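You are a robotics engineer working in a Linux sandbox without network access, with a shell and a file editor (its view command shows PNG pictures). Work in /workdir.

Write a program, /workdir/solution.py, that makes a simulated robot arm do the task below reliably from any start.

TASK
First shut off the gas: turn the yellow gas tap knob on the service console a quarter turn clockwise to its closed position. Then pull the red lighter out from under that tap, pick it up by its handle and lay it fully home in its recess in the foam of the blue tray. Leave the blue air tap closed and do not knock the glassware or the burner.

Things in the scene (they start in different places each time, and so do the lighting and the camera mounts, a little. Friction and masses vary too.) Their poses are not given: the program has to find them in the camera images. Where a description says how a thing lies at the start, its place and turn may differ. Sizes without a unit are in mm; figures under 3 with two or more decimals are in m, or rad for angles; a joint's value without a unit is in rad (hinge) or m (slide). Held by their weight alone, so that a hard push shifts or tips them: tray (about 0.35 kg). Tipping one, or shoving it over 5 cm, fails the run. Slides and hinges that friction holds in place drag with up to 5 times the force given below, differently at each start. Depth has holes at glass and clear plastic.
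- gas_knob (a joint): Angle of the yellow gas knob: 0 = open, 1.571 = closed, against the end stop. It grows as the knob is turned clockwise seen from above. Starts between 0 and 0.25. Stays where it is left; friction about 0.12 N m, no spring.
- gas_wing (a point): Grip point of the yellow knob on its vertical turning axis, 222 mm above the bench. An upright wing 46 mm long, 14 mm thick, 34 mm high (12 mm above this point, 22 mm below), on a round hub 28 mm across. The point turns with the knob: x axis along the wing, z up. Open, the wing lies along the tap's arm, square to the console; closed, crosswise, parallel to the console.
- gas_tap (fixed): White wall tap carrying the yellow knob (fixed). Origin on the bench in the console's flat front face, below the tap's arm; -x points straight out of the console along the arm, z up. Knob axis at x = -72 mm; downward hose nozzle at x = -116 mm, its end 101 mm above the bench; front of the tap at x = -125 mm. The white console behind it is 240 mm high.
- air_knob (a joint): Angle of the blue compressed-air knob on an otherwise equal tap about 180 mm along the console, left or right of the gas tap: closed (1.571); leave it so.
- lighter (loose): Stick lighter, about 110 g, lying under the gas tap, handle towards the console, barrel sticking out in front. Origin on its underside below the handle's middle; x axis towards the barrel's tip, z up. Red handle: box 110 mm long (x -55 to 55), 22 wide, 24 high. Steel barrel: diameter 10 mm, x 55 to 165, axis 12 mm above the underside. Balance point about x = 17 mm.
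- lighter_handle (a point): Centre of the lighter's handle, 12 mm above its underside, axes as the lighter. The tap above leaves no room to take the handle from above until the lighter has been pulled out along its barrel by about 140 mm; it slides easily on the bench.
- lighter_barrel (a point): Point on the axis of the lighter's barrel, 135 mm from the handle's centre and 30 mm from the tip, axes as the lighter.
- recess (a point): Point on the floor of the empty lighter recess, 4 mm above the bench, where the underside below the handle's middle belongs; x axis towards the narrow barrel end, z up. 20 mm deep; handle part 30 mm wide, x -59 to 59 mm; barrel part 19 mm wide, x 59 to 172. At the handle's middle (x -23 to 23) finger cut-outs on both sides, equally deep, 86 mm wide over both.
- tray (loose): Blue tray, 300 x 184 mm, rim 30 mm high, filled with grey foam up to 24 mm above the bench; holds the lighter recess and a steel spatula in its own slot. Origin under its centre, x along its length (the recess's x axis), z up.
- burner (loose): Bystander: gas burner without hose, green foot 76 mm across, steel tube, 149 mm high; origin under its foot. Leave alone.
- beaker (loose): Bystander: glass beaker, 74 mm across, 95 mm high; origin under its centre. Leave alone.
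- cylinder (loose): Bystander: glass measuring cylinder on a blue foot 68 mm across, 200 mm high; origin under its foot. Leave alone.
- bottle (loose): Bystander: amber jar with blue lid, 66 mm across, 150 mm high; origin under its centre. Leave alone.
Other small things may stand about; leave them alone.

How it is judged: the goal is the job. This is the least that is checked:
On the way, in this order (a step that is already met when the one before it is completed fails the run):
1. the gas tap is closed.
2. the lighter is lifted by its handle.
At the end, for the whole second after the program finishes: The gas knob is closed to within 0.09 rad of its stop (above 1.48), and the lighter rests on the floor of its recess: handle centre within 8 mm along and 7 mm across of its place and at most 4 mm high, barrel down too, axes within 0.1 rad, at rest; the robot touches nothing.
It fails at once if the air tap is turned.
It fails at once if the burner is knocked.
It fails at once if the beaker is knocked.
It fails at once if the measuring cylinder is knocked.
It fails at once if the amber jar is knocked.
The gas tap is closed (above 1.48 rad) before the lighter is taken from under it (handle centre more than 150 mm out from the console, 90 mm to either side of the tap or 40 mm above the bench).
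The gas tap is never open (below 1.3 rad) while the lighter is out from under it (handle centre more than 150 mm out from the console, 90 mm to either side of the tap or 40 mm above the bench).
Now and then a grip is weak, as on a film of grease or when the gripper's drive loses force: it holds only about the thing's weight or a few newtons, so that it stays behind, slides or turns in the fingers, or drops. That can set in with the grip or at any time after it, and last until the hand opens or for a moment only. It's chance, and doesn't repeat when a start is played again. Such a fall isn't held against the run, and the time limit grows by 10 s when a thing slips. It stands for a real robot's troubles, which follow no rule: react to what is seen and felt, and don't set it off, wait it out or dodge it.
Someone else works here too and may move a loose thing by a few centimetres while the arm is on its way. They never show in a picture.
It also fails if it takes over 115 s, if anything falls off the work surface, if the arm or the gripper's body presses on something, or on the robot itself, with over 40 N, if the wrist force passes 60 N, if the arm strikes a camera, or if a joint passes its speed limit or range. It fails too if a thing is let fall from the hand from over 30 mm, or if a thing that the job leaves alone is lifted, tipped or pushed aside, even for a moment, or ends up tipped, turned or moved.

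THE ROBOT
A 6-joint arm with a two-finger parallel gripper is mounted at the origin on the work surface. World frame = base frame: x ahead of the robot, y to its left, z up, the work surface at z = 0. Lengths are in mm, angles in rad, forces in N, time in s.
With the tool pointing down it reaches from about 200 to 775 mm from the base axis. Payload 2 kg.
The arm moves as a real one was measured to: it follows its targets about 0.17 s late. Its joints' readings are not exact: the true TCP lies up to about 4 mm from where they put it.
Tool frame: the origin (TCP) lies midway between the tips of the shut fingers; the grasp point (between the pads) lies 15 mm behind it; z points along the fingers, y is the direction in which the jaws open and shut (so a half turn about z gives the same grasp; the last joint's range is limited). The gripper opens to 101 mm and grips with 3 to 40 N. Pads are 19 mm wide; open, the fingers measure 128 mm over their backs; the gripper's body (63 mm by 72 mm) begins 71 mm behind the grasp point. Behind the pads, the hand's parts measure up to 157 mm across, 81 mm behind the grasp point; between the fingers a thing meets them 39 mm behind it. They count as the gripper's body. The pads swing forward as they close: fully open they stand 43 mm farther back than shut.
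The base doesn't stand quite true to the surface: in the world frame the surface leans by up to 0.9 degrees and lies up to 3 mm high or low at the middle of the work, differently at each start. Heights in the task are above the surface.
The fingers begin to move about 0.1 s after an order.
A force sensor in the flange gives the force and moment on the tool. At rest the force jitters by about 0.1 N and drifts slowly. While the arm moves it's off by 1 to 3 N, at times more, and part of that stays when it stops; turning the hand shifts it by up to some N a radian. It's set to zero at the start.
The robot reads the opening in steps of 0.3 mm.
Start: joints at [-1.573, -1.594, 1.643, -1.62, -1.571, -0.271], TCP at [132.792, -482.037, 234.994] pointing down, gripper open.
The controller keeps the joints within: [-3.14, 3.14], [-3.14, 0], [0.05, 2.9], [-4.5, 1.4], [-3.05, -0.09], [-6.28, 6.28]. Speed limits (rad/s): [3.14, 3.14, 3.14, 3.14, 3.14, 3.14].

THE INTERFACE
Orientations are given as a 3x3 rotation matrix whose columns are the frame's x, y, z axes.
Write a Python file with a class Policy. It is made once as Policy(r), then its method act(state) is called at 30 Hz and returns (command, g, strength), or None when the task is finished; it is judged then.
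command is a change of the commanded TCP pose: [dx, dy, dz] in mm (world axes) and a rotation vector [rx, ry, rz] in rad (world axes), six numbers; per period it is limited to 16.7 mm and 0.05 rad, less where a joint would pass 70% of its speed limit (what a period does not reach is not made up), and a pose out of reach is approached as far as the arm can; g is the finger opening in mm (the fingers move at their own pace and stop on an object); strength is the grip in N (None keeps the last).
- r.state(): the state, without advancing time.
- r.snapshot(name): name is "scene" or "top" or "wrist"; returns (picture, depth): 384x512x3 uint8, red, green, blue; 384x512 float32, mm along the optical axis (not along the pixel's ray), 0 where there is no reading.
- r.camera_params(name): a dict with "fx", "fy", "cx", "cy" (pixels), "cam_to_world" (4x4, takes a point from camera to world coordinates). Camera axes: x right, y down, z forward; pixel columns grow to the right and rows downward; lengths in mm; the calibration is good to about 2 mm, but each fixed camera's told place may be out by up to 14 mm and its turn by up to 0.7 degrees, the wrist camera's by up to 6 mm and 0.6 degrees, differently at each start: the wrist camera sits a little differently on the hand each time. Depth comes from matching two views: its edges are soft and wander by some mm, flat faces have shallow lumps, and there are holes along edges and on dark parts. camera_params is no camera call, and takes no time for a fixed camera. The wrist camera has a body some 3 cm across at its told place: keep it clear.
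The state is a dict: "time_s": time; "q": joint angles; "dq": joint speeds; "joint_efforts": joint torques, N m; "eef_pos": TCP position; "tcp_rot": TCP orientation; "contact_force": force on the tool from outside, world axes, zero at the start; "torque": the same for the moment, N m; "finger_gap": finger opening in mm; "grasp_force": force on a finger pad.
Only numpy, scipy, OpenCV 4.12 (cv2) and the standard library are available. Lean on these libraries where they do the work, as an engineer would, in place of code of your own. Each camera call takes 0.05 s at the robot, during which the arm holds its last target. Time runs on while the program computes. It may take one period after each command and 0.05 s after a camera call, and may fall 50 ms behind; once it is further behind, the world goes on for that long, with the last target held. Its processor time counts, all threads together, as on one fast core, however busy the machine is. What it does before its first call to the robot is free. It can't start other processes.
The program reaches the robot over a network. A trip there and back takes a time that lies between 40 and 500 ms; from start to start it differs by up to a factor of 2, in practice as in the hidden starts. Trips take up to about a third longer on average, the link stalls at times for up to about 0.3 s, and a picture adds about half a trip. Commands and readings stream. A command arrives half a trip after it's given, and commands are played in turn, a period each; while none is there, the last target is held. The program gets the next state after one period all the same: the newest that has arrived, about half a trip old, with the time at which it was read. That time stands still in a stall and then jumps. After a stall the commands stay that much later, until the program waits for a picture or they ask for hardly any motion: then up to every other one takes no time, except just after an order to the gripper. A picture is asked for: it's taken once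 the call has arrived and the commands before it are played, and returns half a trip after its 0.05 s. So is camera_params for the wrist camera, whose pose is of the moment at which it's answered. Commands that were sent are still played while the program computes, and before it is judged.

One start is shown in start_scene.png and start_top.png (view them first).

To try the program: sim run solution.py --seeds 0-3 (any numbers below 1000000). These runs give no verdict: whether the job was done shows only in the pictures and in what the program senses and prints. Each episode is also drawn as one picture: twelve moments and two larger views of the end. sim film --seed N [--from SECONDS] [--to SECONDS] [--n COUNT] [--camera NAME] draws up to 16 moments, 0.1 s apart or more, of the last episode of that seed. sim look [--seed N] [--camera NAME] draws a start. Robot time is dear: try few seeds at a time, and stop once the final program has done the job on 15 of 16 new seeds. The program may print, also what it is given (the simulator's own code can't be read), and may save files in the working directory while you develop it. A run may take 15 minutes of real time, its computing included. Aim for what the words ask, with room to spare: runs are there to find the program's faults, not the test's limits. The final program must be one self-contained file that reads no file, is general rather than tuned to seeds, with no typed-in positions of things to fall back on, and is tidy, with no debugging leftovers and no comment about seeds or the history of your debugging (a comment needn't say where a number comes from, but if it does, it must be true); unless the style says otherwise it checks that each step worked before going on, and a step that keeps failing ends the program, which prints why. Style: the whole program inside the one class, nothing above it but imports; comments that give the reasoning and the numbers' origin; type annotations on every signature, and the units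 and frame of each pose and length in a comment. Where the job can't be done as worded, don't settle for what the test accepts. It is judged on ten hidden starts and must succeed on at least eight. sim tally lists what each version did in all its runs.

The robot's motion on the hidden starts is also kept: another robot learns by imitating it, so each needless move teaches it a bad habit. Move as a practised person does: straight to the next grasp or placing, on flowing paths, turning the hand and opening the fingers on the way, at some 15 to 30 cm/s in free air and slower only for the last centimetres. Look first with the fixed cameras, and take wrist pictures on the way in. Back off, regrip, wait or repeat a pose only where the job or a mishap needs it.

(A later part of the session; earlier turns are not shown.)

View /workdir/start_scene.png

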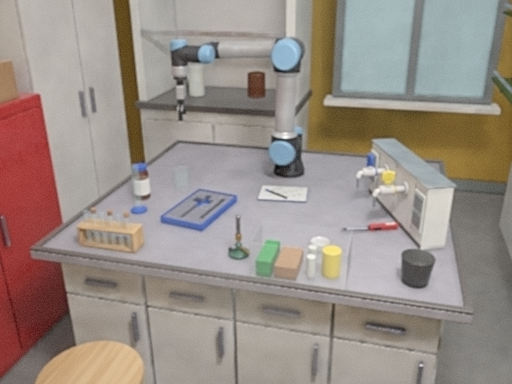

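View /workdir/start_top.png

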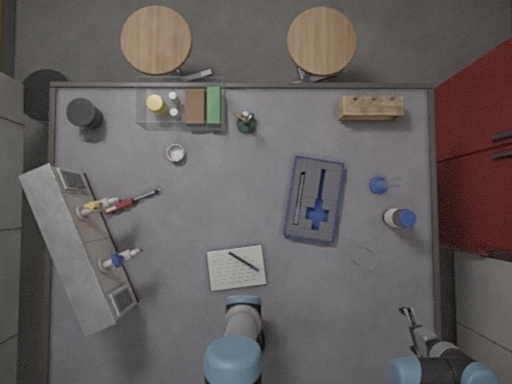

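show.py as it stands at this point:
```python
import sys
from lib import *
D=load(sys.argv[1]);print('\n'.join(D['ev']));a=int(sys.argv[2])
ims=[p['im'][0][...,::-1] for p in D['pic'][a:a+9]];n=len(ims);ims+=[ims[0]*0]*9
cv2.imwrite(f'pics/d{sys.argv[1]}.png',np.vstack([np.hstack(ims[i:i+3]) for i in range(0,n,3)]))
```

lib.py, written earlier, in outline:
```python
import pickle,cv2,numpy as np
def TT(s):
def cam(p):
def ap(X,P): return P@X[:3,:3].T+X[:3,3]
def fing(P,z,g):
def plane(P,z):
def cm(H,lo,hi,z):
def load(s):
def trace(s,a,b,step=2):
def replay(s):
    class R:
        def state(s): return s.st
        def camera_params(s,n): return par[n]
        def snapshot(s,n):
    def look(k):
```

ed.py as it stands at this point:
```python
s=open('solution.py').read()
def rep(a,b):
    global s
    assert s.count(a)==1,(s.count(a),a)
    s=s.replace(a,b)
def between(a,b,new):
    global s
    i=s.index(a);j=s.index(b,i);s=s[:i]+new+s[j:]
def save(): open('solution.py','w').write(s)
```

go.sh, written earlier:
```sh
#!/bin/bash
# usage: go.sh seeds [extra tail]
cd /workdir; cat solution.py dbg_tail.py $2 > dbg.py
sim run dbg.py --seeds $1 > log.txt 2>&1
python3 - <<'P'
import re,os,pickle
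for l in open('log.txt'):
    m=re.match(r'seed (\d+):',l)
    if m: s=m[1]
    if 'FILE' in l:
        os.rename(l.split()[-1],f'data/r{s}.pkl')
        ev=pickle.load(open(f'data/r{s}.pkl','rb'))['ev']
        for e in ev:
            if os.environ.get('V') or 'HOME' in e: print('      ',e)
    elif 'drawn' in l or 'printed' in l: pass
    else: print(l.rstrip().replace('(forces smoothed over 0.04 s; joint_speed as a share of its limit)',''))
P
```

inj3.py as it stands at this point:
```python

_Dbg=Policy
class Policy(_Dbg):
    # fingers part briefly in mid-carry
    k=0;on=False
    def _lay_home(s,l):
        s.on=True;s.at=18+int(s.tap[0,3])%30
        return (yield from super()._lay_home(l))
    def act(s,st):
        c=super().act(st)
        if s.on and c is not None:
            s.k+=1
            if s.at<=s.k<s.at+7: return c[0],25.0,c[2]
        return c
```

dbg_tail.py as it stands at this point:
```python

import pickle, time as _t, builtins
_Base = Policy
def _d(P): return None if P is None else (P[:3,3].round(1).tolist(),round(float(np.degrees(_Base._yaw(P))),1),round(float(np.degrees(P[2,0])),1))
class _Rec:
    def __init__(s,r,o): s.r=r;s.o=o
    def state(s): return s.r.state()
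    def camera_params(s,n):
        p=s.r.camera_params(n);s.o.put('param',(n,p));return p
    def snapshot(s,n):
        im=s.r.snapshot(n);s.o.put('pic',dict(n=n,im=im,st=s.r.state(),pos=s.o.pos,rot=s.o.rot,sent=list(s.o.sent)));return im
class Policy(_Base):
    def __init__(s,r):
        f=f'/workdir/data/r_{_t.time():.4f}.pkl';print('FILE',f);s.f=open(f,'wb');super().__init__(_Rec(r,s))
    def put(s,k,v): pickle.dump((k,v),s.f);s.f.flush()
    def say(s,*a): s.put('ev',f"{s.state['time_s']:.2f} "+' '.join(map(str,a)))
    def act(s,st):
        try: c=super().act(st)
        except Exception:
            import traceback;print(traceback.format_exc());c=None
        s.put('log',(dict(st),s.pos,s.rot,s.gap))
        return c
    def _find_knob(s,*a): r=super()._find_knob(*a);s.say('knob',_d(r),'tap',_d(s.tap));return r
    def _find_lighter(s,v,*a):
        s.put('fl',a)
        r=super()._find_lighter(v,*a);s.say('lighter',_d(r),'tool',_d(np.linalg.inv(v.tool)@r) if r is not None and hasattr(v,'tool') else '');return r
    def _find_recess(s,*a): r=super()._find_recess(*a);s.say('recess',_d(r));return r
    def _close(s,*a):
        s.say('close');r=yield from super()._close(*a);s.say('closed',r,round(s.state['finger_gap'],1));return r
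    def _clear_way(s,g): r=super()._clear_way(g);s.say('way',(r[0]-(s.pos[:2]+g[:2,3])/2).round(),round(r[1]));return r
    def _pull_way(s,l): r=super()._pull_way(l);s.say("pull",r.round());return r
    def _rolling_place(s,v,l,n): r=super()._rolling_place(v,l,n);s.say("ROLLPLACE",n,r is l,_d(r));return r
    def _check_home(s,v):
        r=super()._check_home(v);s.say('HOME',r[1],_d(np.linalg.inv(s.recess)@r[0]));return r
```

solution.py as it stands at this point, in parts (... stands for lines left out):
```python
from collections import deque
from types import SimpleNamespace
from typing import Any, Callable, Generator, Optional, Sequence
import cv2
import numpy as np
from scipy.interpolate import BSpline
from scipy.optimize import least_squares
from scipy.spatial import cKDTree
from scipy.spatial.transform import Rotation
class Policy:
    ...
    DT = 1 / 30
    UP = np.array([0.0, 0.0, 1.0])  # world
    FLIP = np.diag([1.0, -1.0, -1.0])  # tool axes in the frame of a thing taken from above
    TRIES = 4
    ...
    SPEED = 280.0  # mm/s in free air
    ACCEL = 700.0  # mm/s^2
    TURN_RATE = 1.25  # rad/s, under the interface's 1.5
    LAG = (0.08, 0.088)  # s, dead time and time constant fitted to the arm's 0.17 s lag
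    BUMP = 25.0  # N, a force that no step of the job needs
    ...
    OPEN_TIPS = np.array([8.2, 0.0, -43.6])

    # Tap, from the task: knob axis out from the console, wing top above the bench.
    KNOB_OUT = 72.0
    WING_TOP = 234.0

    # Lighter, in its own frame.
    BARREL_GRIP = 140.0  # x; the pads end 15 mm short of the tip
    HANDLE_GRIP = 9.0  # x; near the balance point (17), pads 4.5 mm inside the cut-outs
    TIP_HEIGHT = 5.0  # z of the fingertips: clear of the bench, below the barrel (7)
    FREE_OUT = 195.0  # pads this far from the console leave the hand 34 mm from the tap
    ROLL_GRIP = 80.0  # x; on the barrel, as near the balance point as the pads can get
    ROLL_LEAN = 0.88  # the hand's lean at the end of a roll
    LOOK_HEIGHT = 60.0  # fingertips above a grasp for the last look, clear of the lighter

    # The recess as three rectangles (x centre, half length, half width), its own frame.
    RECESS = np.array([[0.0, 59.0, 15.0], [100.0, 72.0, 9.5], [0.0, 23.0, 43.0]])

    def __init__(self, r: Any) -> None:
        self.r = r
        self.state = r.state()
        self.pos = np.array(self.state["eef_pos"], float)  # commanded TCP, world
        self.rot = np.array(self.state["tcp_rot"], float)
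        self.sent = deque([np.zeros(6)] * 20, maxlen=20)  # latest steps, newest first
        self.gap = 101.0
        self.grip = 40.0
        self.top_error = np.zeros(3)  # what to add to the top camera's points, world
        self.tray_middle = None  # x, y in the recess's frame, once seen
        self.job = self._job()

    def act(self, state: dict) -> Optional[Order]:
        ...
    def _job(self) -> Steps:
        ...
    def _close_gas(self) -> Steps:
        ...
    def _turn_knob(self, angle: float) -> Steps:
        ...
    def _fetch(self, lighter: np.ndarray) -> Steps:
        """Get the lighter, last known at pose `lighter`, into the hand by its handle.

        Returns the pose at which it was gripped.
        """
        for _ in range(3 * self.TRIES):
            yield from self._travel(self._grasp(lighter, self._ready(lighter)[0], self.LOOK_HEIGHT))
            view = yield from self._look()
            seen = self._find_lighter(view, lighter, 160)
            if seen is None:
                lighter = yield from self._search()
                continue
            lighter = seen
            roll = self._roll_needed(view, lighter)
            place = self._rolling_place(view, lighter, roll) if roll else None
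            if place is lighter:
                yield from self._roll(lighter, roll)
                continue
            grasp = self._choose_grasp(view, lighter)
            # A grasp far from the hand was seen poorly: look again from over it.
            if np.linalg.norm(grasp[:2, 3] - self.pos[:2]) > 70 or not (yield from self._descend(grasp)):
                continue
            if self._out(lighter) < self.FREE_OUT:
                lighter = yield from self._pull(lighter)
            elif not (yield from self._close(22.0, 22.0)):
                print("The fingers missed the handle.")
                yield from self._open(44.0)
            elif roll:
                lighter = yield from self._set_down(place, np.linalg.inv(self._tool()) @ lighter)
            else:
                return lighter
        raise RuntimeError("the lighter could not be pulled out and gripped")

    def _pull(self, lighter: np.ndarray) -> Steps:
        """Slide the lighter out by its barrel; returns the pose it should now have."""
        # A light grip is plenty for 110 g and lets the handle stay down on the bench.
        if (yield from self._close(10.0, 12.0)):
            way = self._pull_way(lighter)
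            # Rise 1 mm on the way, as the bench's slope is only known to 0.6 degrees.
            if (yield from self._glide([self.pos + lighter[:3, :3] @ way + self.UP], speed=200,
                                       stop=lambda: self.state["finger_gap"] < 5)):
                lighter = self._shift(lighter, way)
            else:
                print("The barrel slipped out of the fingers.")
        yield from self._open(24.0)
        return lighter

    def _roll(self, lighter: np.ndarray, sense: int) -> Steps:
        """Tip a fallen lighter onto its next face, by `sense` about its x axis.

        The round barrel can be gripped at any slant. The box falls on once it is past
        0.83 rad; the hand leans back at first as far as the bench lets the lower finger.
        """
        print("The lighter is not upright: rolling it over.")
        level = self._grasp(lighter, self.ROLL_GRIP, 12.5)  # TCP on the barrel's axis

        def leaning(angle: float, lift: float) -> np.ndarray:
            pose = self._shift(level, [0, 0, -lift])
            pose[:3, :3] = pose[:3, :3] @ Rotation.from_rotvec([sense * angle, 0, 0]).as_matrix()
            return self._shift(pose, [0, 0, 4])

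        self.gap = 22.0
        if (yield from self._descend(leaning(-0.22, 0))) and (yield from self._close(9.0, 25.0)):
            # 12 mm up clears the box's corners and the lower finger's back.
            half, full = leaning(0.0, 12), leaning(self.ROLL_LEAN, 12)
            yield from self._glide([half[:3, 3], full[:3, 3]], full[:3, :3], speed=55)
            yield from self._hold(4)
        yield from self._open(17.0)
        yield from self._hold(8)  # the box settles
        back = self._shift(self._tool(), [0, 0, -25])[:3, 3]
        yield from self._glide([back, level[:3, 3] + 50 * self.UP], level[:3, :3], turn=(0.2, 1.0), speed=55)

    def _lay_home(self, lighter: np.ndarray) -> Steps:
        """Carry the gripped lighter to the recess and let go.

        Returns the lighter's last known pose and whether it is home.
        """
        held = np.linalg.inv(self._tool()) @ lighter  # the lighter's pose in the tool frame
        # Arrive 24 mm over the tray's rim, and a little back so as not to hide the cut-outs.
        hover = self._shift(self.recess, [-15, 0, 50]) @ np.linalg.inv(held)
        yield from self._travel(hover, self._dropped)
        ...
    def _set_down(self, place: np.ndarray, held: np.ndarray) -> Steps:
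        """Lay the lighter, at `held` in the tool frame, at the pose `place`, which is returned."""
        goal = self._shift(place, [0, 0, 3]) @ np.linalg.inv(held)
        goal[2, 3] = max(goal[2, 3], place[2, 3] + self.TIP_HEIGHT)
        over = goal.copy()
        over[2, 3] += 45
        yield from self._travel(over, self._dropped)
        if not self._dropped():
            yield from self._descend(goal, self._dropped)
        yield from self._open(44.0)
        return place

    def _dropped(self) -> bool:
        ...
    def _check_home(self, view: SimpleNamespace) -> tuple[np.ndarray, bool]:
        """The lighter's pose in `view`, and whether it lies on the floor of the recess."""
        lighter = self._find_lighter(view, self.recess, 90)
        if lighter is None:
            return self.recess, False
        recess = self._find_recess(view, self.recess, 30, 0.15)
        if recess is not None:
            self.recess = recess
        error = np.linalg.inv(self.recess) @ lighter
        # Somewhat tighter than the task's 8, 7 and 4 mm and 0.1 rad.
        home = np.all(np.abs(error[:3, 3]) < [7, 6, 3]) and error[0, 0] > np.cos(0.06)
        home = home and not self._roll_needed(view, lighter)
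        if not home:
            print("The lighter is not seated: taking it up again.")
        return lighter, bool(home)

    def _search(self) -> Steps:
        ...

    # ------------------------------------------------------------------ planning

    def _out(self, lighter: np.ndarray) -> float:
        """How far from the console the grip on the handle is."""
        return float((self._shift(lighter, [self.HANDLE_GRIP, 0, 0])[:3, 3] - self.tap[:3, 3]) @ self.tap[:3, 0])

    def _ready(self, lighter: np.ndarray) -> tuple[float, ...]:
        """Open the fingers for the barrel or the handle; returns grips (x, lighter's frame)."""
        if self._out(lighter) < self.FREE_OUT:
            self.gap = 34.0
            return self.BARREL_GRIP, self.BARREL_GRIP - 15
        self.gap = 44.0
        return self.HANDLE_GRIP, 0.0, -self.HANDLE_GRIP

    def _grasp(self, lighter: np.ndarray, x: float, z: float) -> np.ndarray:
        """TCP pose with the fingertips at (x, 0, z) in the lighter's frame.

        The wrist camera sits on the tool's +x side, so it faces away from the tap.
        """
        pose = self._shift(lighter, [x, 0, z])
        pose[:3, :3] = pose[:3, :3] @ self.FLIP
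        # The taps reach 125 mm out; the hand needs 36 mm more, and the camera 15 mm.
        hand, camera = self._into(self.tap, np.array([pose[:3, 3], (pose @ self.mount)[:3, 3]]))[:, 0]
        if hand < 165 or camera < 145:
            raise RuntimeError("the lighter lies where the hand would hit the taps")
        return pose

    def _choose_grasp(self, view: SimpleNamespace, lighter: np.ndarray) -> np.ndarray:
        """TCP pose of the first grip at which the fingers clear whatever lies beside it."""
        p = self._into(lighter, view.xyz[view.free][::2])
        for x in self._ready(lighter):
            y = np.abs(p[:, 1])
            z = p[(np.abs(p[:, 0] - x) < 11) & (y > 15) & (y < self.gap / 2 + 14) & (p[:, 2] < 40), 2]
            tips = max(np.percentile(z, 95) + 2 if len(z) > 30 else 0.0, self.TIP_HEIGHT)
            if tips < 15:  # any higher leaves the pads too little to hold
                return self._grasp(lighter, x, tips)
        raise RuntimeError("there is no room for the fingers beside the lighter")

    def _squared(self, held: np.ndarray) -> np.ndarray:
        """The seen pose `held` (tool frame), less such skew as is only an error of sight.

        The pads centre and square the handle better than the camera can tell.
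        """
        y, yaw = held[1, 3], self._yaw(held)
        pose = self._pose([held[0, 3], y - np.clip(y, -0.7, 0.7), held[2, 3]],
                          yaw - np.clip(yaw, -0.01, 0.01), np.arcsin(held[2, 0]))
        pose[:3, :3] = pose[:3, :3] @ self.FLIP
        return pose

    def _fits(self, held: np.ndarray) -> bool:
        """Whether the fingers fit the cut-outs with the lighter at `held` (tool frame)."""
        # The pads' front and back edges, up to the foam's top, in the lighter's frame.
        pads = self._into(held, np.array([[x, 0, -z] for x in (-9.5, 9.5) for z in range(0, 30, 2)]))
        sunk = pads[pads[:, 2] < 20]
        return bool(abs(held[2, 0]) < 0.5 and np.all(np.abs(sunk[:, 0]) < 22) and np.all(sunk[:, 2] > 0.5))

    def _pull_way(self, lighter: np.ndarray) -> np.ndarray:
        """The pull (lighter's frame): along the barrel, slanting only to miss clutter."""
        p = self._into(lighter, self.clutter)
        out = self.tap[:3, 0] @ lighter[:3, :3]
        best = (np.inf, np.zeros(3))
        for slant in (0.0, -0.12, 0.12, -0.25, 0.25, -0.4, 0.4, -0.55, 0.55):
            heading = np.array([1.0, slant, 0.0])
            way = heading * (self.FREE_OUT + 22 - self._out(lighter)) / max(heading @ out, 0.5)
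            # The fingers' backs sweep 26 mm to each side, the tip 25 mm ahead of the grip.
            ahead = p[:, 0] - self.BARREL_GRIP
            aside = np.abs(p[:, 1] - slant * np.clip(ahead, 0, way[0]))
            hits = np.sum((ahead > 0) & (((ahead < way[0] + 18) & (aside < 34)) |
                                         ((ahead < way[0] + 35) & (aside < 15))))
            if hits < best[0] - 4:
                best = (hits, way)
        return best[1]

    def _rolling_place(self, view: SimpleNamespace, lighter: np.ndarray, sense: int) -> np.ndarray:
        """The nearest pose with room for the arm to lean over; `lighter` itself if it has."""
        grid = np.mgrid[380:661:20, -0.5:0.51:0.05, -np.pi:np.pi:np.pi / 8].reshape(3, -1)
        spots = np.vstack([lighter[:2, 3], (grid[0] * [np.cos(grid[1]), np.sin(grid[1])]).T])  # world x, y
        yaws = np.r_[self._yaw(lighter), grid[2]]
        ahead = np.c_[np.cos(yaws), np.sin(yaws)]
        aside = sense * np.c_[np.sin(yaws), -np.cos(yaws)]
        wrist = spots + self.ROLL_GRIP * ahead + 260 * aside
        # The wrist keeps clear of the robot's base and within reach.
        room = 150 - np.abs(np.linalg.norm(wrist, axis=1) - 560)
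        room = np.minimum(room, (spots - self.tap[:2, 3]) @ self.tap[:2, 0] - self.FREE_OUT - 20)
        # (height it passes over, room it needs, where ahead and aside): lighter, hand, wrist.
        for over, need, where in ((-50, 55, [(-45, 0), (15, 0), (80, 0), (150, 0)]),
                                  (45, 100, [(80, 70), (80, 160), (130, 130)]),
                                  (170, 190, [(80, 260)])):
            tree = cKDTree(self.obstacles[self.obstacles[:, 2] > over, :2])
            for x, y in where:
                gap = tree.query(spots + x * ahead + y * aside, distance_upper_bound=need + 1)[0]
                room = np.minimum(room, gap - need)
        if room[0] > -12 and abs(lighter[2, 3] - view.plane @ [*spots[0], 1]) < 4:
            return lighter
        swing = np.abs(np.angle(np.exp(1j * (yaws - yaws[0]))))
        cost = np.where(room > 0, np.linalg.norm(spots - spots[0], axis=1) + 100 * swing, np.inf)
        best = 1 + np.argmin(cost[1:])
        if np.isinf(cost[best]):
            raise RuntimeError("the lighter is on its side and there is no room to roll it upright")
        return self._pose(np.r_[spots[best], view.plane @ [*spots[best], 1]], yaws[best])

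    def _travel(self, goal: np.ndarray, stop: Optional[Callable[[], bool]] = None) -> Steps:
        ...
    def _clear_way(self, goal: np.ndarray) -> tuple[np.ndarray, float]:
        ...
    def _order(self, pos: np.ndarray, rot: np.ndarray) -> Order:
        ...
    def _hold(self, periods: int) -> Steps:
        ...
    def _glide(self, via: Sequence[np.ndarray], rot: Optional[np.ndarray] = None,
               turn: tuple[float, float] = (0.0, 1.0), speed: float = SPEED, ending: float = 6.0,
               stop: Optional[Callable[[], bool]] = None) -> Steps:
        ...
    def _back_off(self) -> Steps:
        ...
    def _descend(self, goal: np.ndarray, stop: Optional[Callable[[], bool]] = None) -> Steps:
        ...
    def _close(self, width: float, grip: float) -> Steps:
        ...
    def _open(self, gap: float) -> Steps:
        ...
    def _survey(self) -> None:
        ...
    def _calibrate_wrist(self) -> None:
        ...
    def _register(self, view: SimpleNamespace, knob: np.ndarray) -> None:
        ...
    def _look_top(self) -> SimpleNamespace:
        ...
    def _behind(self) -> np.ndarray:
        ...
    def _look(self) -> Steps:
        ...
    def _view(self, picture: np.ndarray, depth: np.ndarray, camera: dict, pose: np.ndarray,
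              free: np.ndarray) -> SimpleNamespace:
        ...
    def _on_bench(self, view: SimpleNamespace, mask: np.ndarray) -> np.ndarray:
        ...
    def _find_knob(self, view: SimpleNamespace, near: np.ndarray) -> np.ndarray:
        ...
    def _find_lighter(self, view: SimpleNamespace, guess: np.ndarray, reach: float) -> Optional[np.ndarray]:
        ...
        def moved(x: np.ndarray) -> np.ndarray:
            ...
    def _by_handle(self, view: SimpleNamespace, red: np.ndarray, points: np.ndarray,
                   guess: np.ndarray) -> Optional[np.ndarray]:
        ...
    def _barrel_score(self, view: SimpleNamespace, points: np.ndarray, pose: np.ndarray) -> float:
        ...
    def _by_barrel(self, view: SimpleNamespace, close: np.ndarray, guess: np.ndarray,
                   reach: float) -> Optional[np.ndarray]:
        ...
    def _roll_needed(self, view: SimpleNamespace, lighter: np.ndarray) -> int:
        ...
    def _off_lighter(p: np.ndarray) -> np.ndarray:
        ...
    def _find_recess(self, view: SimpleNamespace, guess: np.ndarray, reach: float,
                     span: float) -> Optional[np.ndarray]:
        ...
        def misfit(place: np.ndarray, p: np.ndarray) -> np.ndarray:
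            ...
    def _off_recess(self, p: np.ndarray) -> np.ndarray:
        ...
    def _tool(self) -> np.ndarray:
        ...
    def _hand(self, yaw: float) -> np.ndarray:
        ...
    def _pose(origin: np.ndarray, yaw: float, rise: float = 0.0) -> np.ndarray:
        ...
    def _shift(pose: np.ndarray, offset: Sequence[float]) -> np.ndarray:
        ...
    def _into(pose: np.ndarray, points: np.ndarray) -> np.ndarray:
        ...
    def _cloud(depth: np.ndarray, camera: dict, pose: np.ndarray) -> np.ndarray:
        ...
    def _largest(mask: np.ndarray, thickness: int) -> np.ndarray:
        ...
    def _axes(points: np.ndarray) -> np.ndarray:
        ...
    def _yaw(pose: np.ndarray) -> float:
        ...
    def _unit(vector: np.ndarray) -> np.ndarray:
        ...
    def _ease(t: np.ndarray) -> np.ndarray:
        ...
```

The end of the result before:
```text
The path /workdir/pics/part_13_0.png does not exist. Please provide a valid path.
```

```bash
cd /workdir; sim film --seed 20 --from 30.3 --to 34.8 --n 16 --camera wrist; python3 show.py 21 6 | tail -4;  python3 -c "
from lib import *
trace(20,30,34.5,3)"
```

View /workdir/pics/part_1_13.png

View /workdir/pics/part_2_20.png

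View /workdir/pics/d21.png

```text
picture: /workdir/pics/part_2_20.png
21.18 lighter ([492.3, -138.7, -1.4], -1.5, -0.8) tool ([-32.2, -47.6, 189.6], -2.0, 0.8)
21.18 way [0. 0.] 64
22.61 lighter ([492.8, -138.5, -0.6], -1.4, -0.6) tool ([-8.6, -0.6, 61.0], -0.1, -0.2)
22.61 ROLLPLACE -1 False ([509.6, -103.3, 0.4], 0.0, 0.0)
30.06 [-0.9  0.1 28. ] [596.  -57.8   6.7] yaw -3.0 -3.0 F [-7.3  7.2  0.5] T [ 0.32  0.03 -0.11] gap 21.9/22 gf 0.0
30.15 [-0.3  0.  21. ] [596.  -57.8   5.2] yaw -3.0 -3.0 F [-6.3  6.3  1.3] T [ 0.33  0.02 -0.07] gap 21.9/0 gf 0.0
30.26 [-0.1  0.  12.7] [596.  -57.8   5.2] yaw -3.0 -3.0 F [-6.   6.6  0.7] T [ 0.33  0.02 -0.09] gap 21.9/0 gf 0.0
30.36 [-0.   0.   7.2] [596.  -57.8   5.2] yaw -3.0 -3.0 F [-5.8  6.2  1. ] T [ 0.32  0.01 -0.09] gap 21.9/0 gf 0.0
30.46 [-0.1  0.   3.2] [596.  -57.8   5.2] yaw -3.0 -3.0 F [-6.7  6.8  1.1] T [ 0.32  0.02 -0.09] gap 21.9/0 gf 0.0
30.56 [-0.1  0.   1.1] [596.  -57.8   5.2] yaw -3.0 -3.0 F [-6.1  6.3  1.5] T [ 0.34  0.01 -0.09] gap 16.9/0 gf 0.0
30.65 [ 0.1 -0.1  0.5] [596.  -57.8   5.2] yaw -3.0 -3.0 F [-7.9  7.  -2.6] T [ 0.16  0.47 -0.19] gap 8.1/0 gf 22.7
30.76 [ 0.1 -0.1  0.1] [596.  -57.8   5.5] yaw -3.0 -3.0 F [-8.4  7.2 -3.5] T [ 0.12  0.6  -0.21] gap 8.1/0 gf 22.8
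30.86 [ 0.1 -0.2 -0.6] [596.  -57.7   6.2] yaw -3.0 -3.0 F [-8.7  7.5 -4.1] T [ 0.12  0.7  -0.24] gap 8.1/0 gf 23.0
30.95 [ 0.2 -0.2 -1.3] [596.  -57.7   6.9] yaw -3.0 -3.0 F [-9.1  7.5 -4.2] T [ 0.12  0.72 -0.23] gap 8.1/0 gf 23.1
31.05 [ 0.1 -0.3 -2. ] [596.  -57.6   7.6] yaw -3.0 -3.0 F [-8.9  7.6 -4.1] T [ 0.1   0.71 -0.23] gap 8.1/0 gf 23.1
31.16 [ 0.1 -0.4 -2.6] [596.  -57.5   8.3] yaw -3.0 -3.0 F [-7.9  7.4 -1.4] T [ 0.06  0.42 -0.19] gap 8.1/0 gf 22.6
31.25 [ 0.1 -0.3 -3. ] [596.  -57.4   9. ] yaw -3.0 -3.0 F [-6.6  7.1  1.3] T [ 0.22  0.03 -0.08] gap 8.1/0 gf 22.2
31.36 [-0.1 -0.1 -3.3] [596.  -57.3   9.7] yaw -3.0 -3.0 F [-5.2  6.7  1.3] T [ 0.27  0.03 -0.07] gap 8.1/0 gf 22.2
31.46 [-0.1 -0.2 -3.4] [596.  -57.2  10.4] yaw -3.0 -3.0 F [-5.9  6.3  1.3] T [ 0.21  0.02 -0.07] gap 8.1/0 gf 22.1
31.56 [-0.2 -0.3 -3.5] [596.  -57.1  11.1] yaw -3.0 -3.0 F [-6.8  6.1  0.2] T [ 0.14  0.03 -0.07] gap 8.1/0 gf 22.1
31.66 [-0.3 -0.3 -3.6] [596.  -57.   11.8] yaw -3.0 -3.0 F [-6.3  6.3  0.9] T [ 0.01  0.04 -0.07] gap 8.1/0 gf 22.1
31.76 [-0.4 -0.3 -3.7] [596.  -56.9  12.5] yaw -2.9 -3.0 F [-5.7  6.8  0.7] T [-0.14  0.05 -0.06] gap 8.1/0 gf 22.1
31.86 [-0.4 -0.4 -3.8] [596.  -56.7  13.2] yaw -2.9 -3.0 F [-7.3  7.8 -0.3] T [-0.29  0.06 -0.06] gap 8.1/0 gf 22.1
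31.96 [-0.5 -0.4 -3.9] [596.  -56.5  13.9] yaw -2.9 -3.0 F [-6.1  6.3 -0.9] T [-0.47  0.08 -0.06] gap 8.1/0 gf 22.1
32.06 [-0.6 -0.4 -4. ] [596.  -56.3  14.6] yaw -2.9 -3.0 F [-6.6  7.1 -0.1] T [-0.64  0.09 -0.04] gap 8.1/0 gf 22.1
32.16 [-0.6 -0.5 -4. ] [596.  -56.1  15.3] yaw -2.9 -3.0 F [-6.6  9.  -2.8] T [-0.82  0.11 -0.04] gap 8.1/0 gf 22.1
32.25 [-0.7 -0.6 -4. ] [596.  -55.9  15.9] yaw -2.8 -3.0 F [-5.9  8.7 -2.6] T [-0.95  0.1  -0.04] gap 8.1/0 gf 22.1
32.36 [-0.7 -0.6 -3.8] [596.1 -55.6  16.6] yaw -2.8 -3.0 F [-5.8  8.9 -2.8] T [-1.14  0.12 -0.04] gap 8.1/0 gf 22.1
32.46 [-0.7 -0.8 -3.7] [596.1 -55.2  17.2] yaw -2.8 -3.0 F [-6.6  8.5 -3.8] T [-1.3   0.13 -0.01] gap 8.1/0 gf 22.2
32.56 [-0.6 -1.  -3.5] [596.1 -54.8  17.8] yaw -2.8 -3.0 F [-5.4  8.8 -4.3] T [-1.44  0.14 -0.01] gap 8.1/0 gf 22.2
32.66 [-0.6 -1.4 -3.2] [596.1 -54.3  18.2] yaw -2.9 -3.0 F [-6.9  8.1 -5.1] T [-1.55  0.15  0.01] gap 8.1/0 gf 22.2
32.75 [-0.5 -1.5 -2.7] [596.1 -53.9  18.5] yaw -2.9 -3.0 F [-7.   8.  -5.2] T [-1.65  0.17  0.  ] gap 8.1/0 gf 22.2
32.86 [-0.4 -1.4 -2. ] [596.1 -53.9  18.5] yaw -2.9 -3.0 F [-6.3  8.9 -6. ] T [-1.75  0.16  0.02] gap 8.1/0 gf 22.2
32.95 [-0.3 -1.1 -1.4] [596.1 -53.9  18.5] yaw -2.9 -3.0 F [-6.4  9.4 -6. ] T [-1.81  0.18  0.02] gap 8.1/17 gf 22.2
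33.05 [-0.2 -0.7 -0.9] [596.1 -53.9  18.5] yaw -3.0 -3.0 F [-6.5  8.9 -6.4] T [-1.84  0.18  0.02] gap 8.1/17 gf 22.2
33.16 [-0.1 -0.4 -0.4] [596.1 -53.9  18.5] yaw -3.0 -3.0 F [-6.8  8.  -6.6] T [-1.83  0.18  0.01] gap 8.1/17 gf 22.2
33.25 [-0.1 -0.2 -0.2] [596.1 -53.9  18.5] yaw -3.0 -3.0 F [-6.4  8.1 -6.3] T [-1.81  0.18  0.02] gap 8.1/17 gf 22.2
33.36 [-0.  -0.  -0.1] [596.1 -53.9  18.5] yaw -3.0 -3.0 F [-6.4  7.4 -6.8] T [-1.59  0.22  0.03] gap 13.2/17 gf 0.1
33.46 [ 0.1  1.5 -1.4] [596.  -55.4  19.9] yaw -3.0 -3.0 F [-6.1  8.1 -6.9] T [-1.71  0.22  0.02] gap 16.9/17 gf 0.2
33.56 [ 0.2  3.6 -3.4] [595.9 -57.4  21.9] yaw -3.0 -3.0 F [-5.9  8.1 -7.1] T [-1.72  0.23  0.02] gap 17.1/17 gf 0.2
33.66 [ 0.3  5.4 -5.5] [595.8 -59.2  24. ] yaw -3.0 -3.0 F [-6.1  8.1 -7.4] T [-1.7   0.23  0.03] gap 17.1/17 gf 0.2
33.76 [ 0.3  6.9 -7.7] [595.8 -60.9  26.4] yaw -3.0 -3.0 F [-6.1  8.1 -8.1] T [-1.6   0.22  0.04] gap 16.9/17 gf 0.0
33.86 [ 0.4  7.2 -9.2] [595.7 -62.2  28.8] yaw -3.0 -3.0 F [-5.7  7.7 -8. ] T [-1.59  0.23  0.04] gap 16.9/17 gf 0.0
33.96 [  0.3   6.5 -10.2] [595.6 -63.2  31.5] yaw -3.0 -3.0 F [-6.2  8.7 -7.9] T [-1.6   0.22  0.03] gap 16.9/17 gf 0.0
34.06 [  0.3   5.4 -11. ] [595.6 -63.9  34.2] yaw -3.0 -3.0 F [-5.7  8.1 -7.3] T [-1.59  0.22  0.03] gap 16.9/17 gf 0.0
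34.16 [  0.2   4.1 -11.7] [595.6 -64.3  37. ] yaw -3.0 -3.0 F [-6.6  8.3 -7.1] T [-1.63  0.23  0.03] gap 16.9/17 gf 0.0
34.26 [  0.    2.6 -12.3] [595.6 -64.3  39.8] yaw -3.0 -3.0 F [-6.1  8.7 -7.4] T [-1.61  0.23  0.02] gap 16.9/17 gf 0.0
34.36 [ -0.1   1.2 -12.6] [595.6 -64.   42.6] yaw -3.0 -3.0 F [-6.5  8.3 -6.8] T [-1.54  0.22  0.01] gap 16.9/17 gf 0.0
34.46 [ -0.4  -0.1 -12.9] [595.6 -63.4  45.4] yaw -2.9 -3.0 F [-6.2  9.6 -6.1] T [-1.45  0.2   0.02] gap 16.9/17 gf 0.0
```

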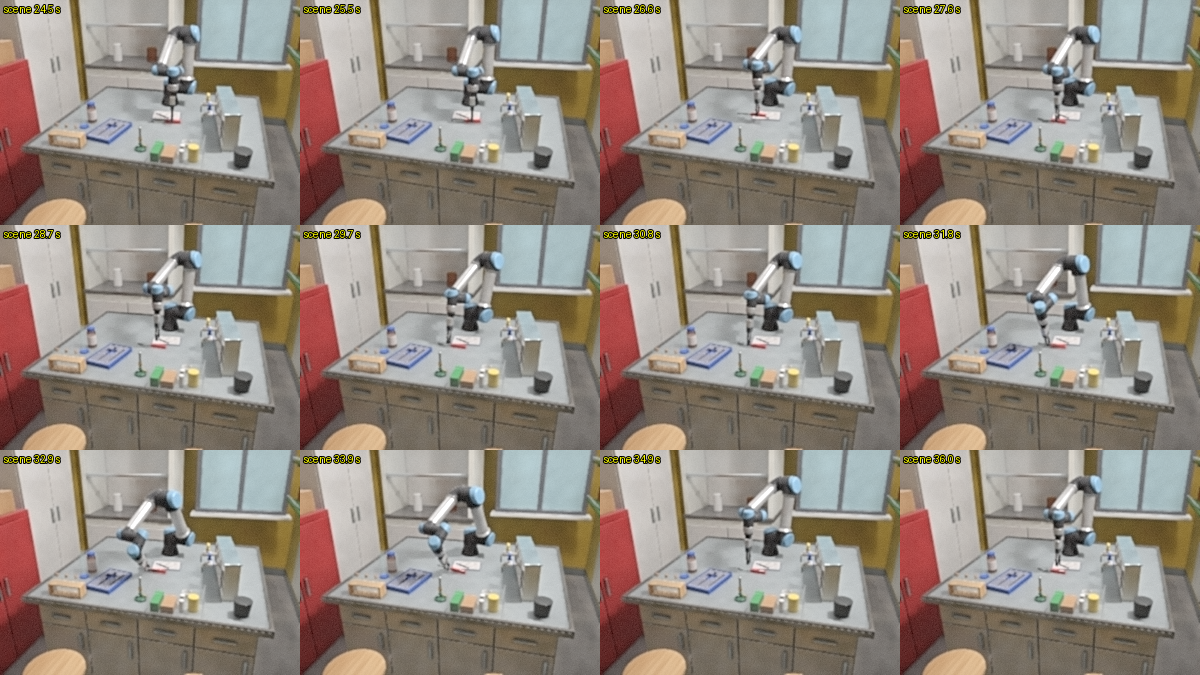

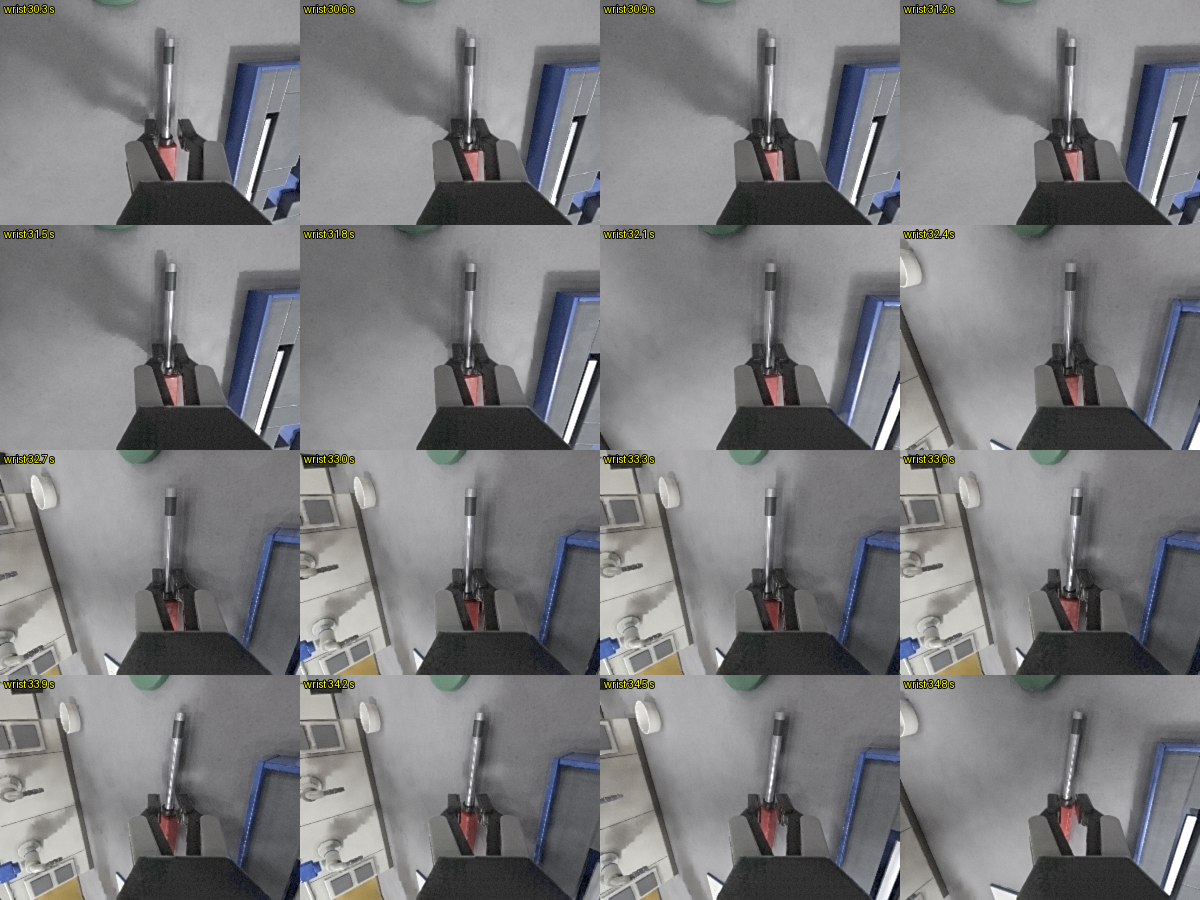

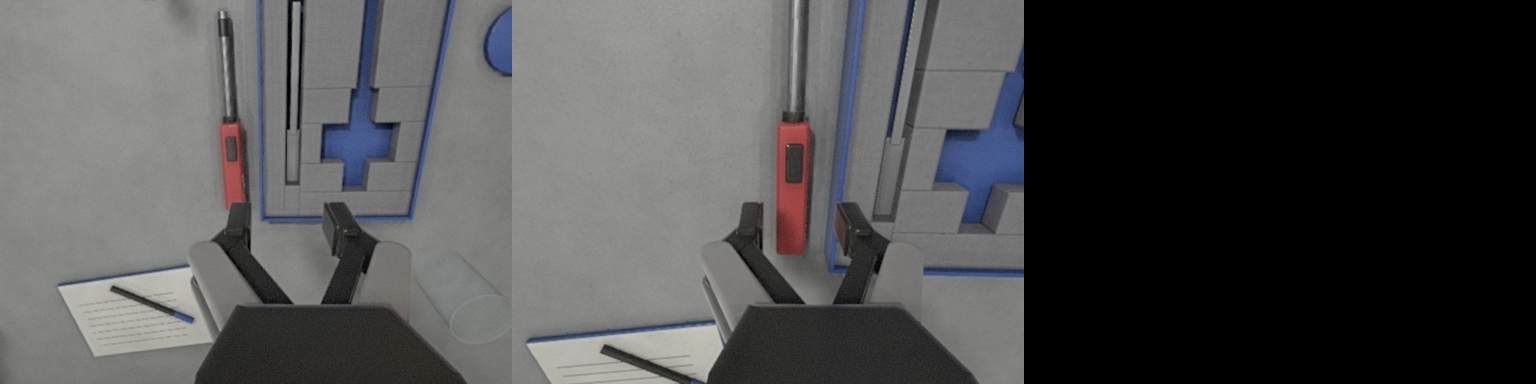

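```bash
cd /workdir; cat > p11.py <<'E'
from ed import *
between("        for _ in range(3 * self.TRIES):\n            yield from self._travel(self._grasp","    def _lay_home(",'''        for _ in range(3 * self.TRIES):
            grips, self.gap = (self.BARREL_GRIPS, 34.0) if self._under_tap(lighter) else (self.HANDLE_GRIPS, 44.0)
            yield from self._travel(self._grasp(lighter, grips[0], self.LOOK_HEIGHT))
            view = yield from self._look()
            seen = self._find_lighter(view, lighter, 160)
            if seen is None:
                lighter = yield from self._search()
                continue
            lighter = seen
            roll = self._roll_needed(view, lighter) if self.rolls_left else 0
            place = self._rolling_place(view, lighter, roll) if roll else None
            if place is lighter:
                yield from self._roll(lighter, roll)
                continue

            handle = None if self._under_tap(lighter) else self._choose_grasp(view, lighter, self.HANDLE_GRIPS, 22.0)
            grasp = self._choose_grasp(view, lighter, self.BARREL_GRIPS, 10.0) if handle is None else handle
            if grasp is None:
                raise RuntimeError("there is no room for the fingers beside the lighter")
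            # A grasp far from the hand was seen poorly: look again from over it.
            far = np.linalg.norm(lighter[:2, 3] - view.tool[:2, 3]) > 210
            if far or not (yield from self._descend(grasp)):
                continue
            if handle is None:
                lighter = yield from self._pull(lighter, self._pull_way(view, lighter))
            elif not (yield from self._close(22.0, 22.0)):
                print("The fingers missed the handle.")
                yield from self._open(30.0)
            elif place is not None:
                lighter = yield from self._set_down(place, np.linalg.inv(self._tool()) @ lighter)
            else:
                return lighter
        raise RuntimeError("the lighter could not be pulled out and gripped")

    def _pull(self, lighter: np.ndarray, way: np.ndarray) -> Steps:
        """Slide the lighter by its barrel along `way` (its own frame); returns its new pose."""
        # A light grip is plenty for 110 g and lets the handle stay down on the bench.
        if (yield from self._close(10.0, 12.0)):
            # Rise 1 mm on the way, as the bench's slope is only known to 0.6 degrees.
            if (yield from self._glide([self.pos + lighter[:3, :3] @ way + self.UP], speed=200,
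                                       stop=lambda: self.state["finger_gap"] < 5)):
                lighter = self._shift(lighter, way)
            else:
                print("The barrel slipped out of the fingers.")
        yield from self._open(22.0)
        return lighter

    def _roll(self, lighter: np.ndarray, sense: int) -> Steps:
        """Tip a fallen lighter onto its next face, by `sense` about its x axis.

        The round barrel can be gripped at a slant, as far as the bench lets the lower
        finger. The handle is turned 1.05 rad on its edge; past 0.83 it falls on by itself.
        """
        print("The lighter is not upright: rolling it over.")
        self.rolls_left -= 1
        level = self._grasp(lighter, self.ROLL_GRIP, 12.5)  # TCP on the barrel's axis

        def leaning(angle: float, aside: float, lift: float) -> np.ndarray:
            """TCP pose with the barrel moved `aside` and up by `lift`, 3 mm inside the pads."""
            pose = self._shift(level, [0, sense * aside, -lift])
            pose[:3, :3] = pose[:3, :3] @ Rotation.from_rotvec([sense * angle, 0, 0]).as_matrix()
            return self._shift(pose, [0, 0, 3])

        self.gap = 20.0
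        if (yield from self._descend(leaning(-0.28, 0, 0))) and (yield from self._close(9.0, 20.0)):
            # The axis arcs over the edge, which stays on the bench so as not to roll back.
            over, past = leaning(0.1, 5, 8), leaning(0.77, 16, 5.5)
            yield from self._glide([over[:3, 3], past[:3, 3]], past[:3, :3], speed=60)
            yield from self._hold(4)
            self.grip = 4.0  # the lower finger may open against the bench
            yield from self._open(18.0)
            self.gap = 30.0
        clear = leaning(0.0, 23, 45)
        yield from self._glide([leaning(0.3, 23, 10)[:3, 3], clear[:3, 3]], clear[:3, :3], speed=70)

''')
between("    def _ready(","    def _grasp(",'''    def _under_tap(self, lighter: np.ndarray) -> bool:
        """Whether the handle is too near the console to be taken from above."""
        return self._out(lighter) < self.FREE_OUT

''')
between("    def _choose_grasp","    def _squared",'''    def _choose_grasp(self, view: SimpleNamespace, lighter: np.ndarray, grips: Sequence[float],
                      width: float) -> Optional[np.ndarray]:
        """TCP pose of the first of `grips` (x, lighter's frame) with room for the fingers.

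        Sets the opening to go with it: wide for a part `width` thick, narrow in a tight spot.
        """
        p = self._into(lighter, view.xyz[view.free][::2])
        y = np.abs(p[:, 1])
        for gap in (width + 22, width + 8):
            for x in grips:
                z = p[(np.abs(p[:, 0] - x) < 11) & (y > 15) & (y < gap / 2 + 14) & (p[:, 2] < 40), 2]
                tips = max(np.percentile(z, 95) + 2 if len(z) > 30 else 0.0, self.TIP_HEIGHT)
                if tips < 4 + width / 2:  # any higher leaves the pads too little to hold
                    self.gap = gap
                    return self._grasp(lighter, x, tips)
        return None

''')
rep('''    def _pull_way(self, lighter: np.ndarray) -> np.ndarray:
        """The pull (lighter's frame): along the barrel, slanting only to miss clutter."""
''','''    def _pull_way(self, view: SimpleNamespace, lighter: np.ndarray) -> np.ndarray:
        """The pull (lighter's frame): along the barrel, slanting only to miss clutter."""
        if not self._under_tap(lighter):
            # It has fallen against something: draw it sideways, away from that.
            p = self._into(lighter, view.xyz[view.free][::2])
            y = p[(np.abs(p[:, 0]) < 55) & (np.abs(np.abs(p[:, 1]) - 30) < 15) & (p[:, 2] > 10), 1]
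            return np.array([0.0, -np.copysign(30, y.sum()), 0.0])
''')
rep("ahead = p[:, 0] - self.BARREL_GRIP","ahead = p[:, 0] - self.BARREL_GRIPS[0]")
rep("(self._shift(lighter, [self.HANDLE_GRIP, 0, 0])[:3, 3] - self.tap[:3, 3]) @ self.tap[:3, 0])","self._into(self.tap, self._shift(lighter, [self.HANDLE_GRIPS[0], 0, 0])[:3, 3])[0])")
between("    BARREL_GRIP = ","    TIP_HEIGHT",'''    BARREL_GRIPS = (140.0, 152.0, 125.0)  # x, best first; the pads end 15 mm short of the tip
    HANDLE_GRIPS = (9.0, 0.0, -9.0)  # x; near the balance point (17), pads inside the cut-outs
''')
between("    ROLL_GRIP = ","    LOOK_HEIGHT",'''    ROLL_GRIP = 100.0  # x; on the barrel, so that the handle's weight stays on the bench
''')
rep("        self.job = self._job()","        self.rolls_left = self.TRIES\n        self.job = self._job()")
rep('''        home = home and not self._roll_needed(view, lighter)
''','''        if home and self._roll_needed(view, lighter):
            if not self.rolls_left:
                raise RuntimeError("the lighter is in its recess, but could not be rolled upright")
            home = False
''')
rep('''sense: int) -> np.ndarray:
        """The nearest pose with room for the arm to lean over; `lighter` itself if it has."""''','''sense: int) -> Optional[np.ndarray]:
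        """The nearest pose with room for the arm to lean over; `lighter` itself if it has."""''')
rep('''            raise RuntimeError("the lighter is on its side and there is no room to roll it upright")
''','''            self.rolls_left = 0
            return None
''')
rep("[(80, 70), (80, 160), (130, 130)]","[(100, 70), (100, 160), (150, 130)]");rep("[(80, 260)]","[(100, 260)]")
rep("[(-45, 0), (15, 0), (80, 0), (150, 0)]","[(-45, 10), (25, 10), (100, 15), (150, 10)]")
save()
E
python3 p11.py; sed -i 's/def _pull_way(s,l): r=super()._pull_way(l)/def _pull_way(s,v,l): r=super()._pull_way(v,l)/' dbg_tail.py;  V=1 ./go.sh 20-21 inj3.py | grep -vE "knob| way|close|recess|  (9|12|13|16|17)\.[0-9]+ lighter"; V=1 ./go.sh 13-13 inj3.py | grep -vE "knob| way|close|recess|  (9|12|13|16|17)\.[0-9]+ lighter"
```

```text
seed 20: ran (43.06 s, 0.23 s of it while the program computed)
  peaks : {'wrist_N': 15.23, 'joint_speed': 0.55}; upsets: ['tray was moved 26 mm at 15.7 s']
       13.66 pull [132.   0.   0.]
       22.36 lighter ([488.4, -179.0, 20.9], -12.1, 0.2) tool ([19.8, -89.8, 167.3], 11.9, -0.1)
       23.97 lighter ([490.2, -179.4, 22.3], -12.3, 0.3) tool ([-7.0, -1.1, 59.9], 0.3, -0.2)
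       23.97 ROLLPLACE 1 False ([497.5, -49.9, -0.6], 0.0, 0.0)
       28.68 lighter ([496.4, -49.5, -4.0], -0.1, 0.1) tool ([-10.1, -0.5, 61.5], 0.1, -0.1)
       28.68 ROLLPLACE 1 True ([496.4, -49.5, -4.0], -0.1, 0.1)
       35.48 lighter ([498.6, -76.1, -0.3], 2.9, -0.4) tool ([-8.4, 26.2, 57.9], -3.0, 0.4)
       39.08 lighter ([458.5, -270.8, 62.4], -0.2, 0.2) tool ([-9.3, -0.0, 6.0], 0.0, 0.1)
       41.59 lighter ([443.9, -250.5, 3.5], -0.8, -0.4) tool ([-10.8, 0.1, 76.6], -0.6, 0.4)
       41.59 HOME True ([-0.6, 0.4, -0.1], 0.4, -0.1)
    The lighter slipped out of the fingers.
    The lighter is not upright: rolling it over.
seed 21: ran (29.54 s, 0.07 s of it while the program computed)
  peaks : {'wrist_N': 5.8, 'joint_speed': 0.48}
       13.15 pull [135.   0.   0.]
       21.18 lighter ([530.3, -58.2, -1.6], -23.1, -0.8) tool ([0.8, -130.3, 189.8], 19.5, 0.8)
       22.77 lighter ([531.3, -57.8, 0.2], -23.1, -0.7) tool ([-8.4, -1.3, 59.9], 0.0, -0.1)
       25.98 lighter ([510.0, -276.5, 51.1], -2.7, -6.4) tool ([-10.9, 0.2, 7.5], 0.2, 6.1)
       28.17 lighter ([518.1, -284.1, 6.1], -2.6, -1.2) tool ([-11.6, 0.3, 77.5], 0.1, 1.4)
       28.17 HOME True ([-0.6, -0.2, -0.0], -0.4, -0.1)
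    The lighter slipped out of the fingers.
2 run
seed 13: ran (43.28 s, 0.12 s of it while the program computed)
  peaks : {'wrist_N': 12.45, 'joint_speed': 0.52}; upsets: ['tray was moved 32 mm at 37.6 s']
       13.68 pull [137.   0.   0.]
       21.51 lighter ([377.4, 100.7, -3.7], -76.6, 0.5) tool ([-174.3, -45.5, 191.9], 34.5, -0.5)
       23.66 lighter ([381.3, 101.5, -0.8], -77.5, 0.6) tool ([-9.6, -3.7, 58.8], 0.9, -0.2)
       23.66 ROLLPLACE -1 False ([399.5, 20.0, 1.6], -90.0, -0.0)
       28.29 lighter ([398.4, 22.4, -2.8], -93.7, 0.8) tool ([-11.4, 1.1, 62.6], 3.7, -0.8)
       28.29 ROLLPLACE -1 True ([398.4, 22.4, -2.8], -93.7, 0.8)
       35.00 lighter ([420.6, 21.8, -0.7], -98.9, 0.5) tool ([-11.1, -21.9, 59.8], 5.2, 0.3)
       39.27 lighter ([558.4, -285.7, 46.7], -10.6, -0.1) tool ([-11.1, -0.6, 10.7], 0.6, 0.2)
       41.86 lighter ([556.9, -320.8, 0.9], -9.9, -0.9) tool ([-11.6, 1.0, 81.1], -0.0, 0.9)
       41.86 HOME True ([-1.0, -1.1, 0.0], 0.2, -0.2)
    The lighter slipped out of the fingers.
    The lighter is not upright: rolling it over.
1 run
```

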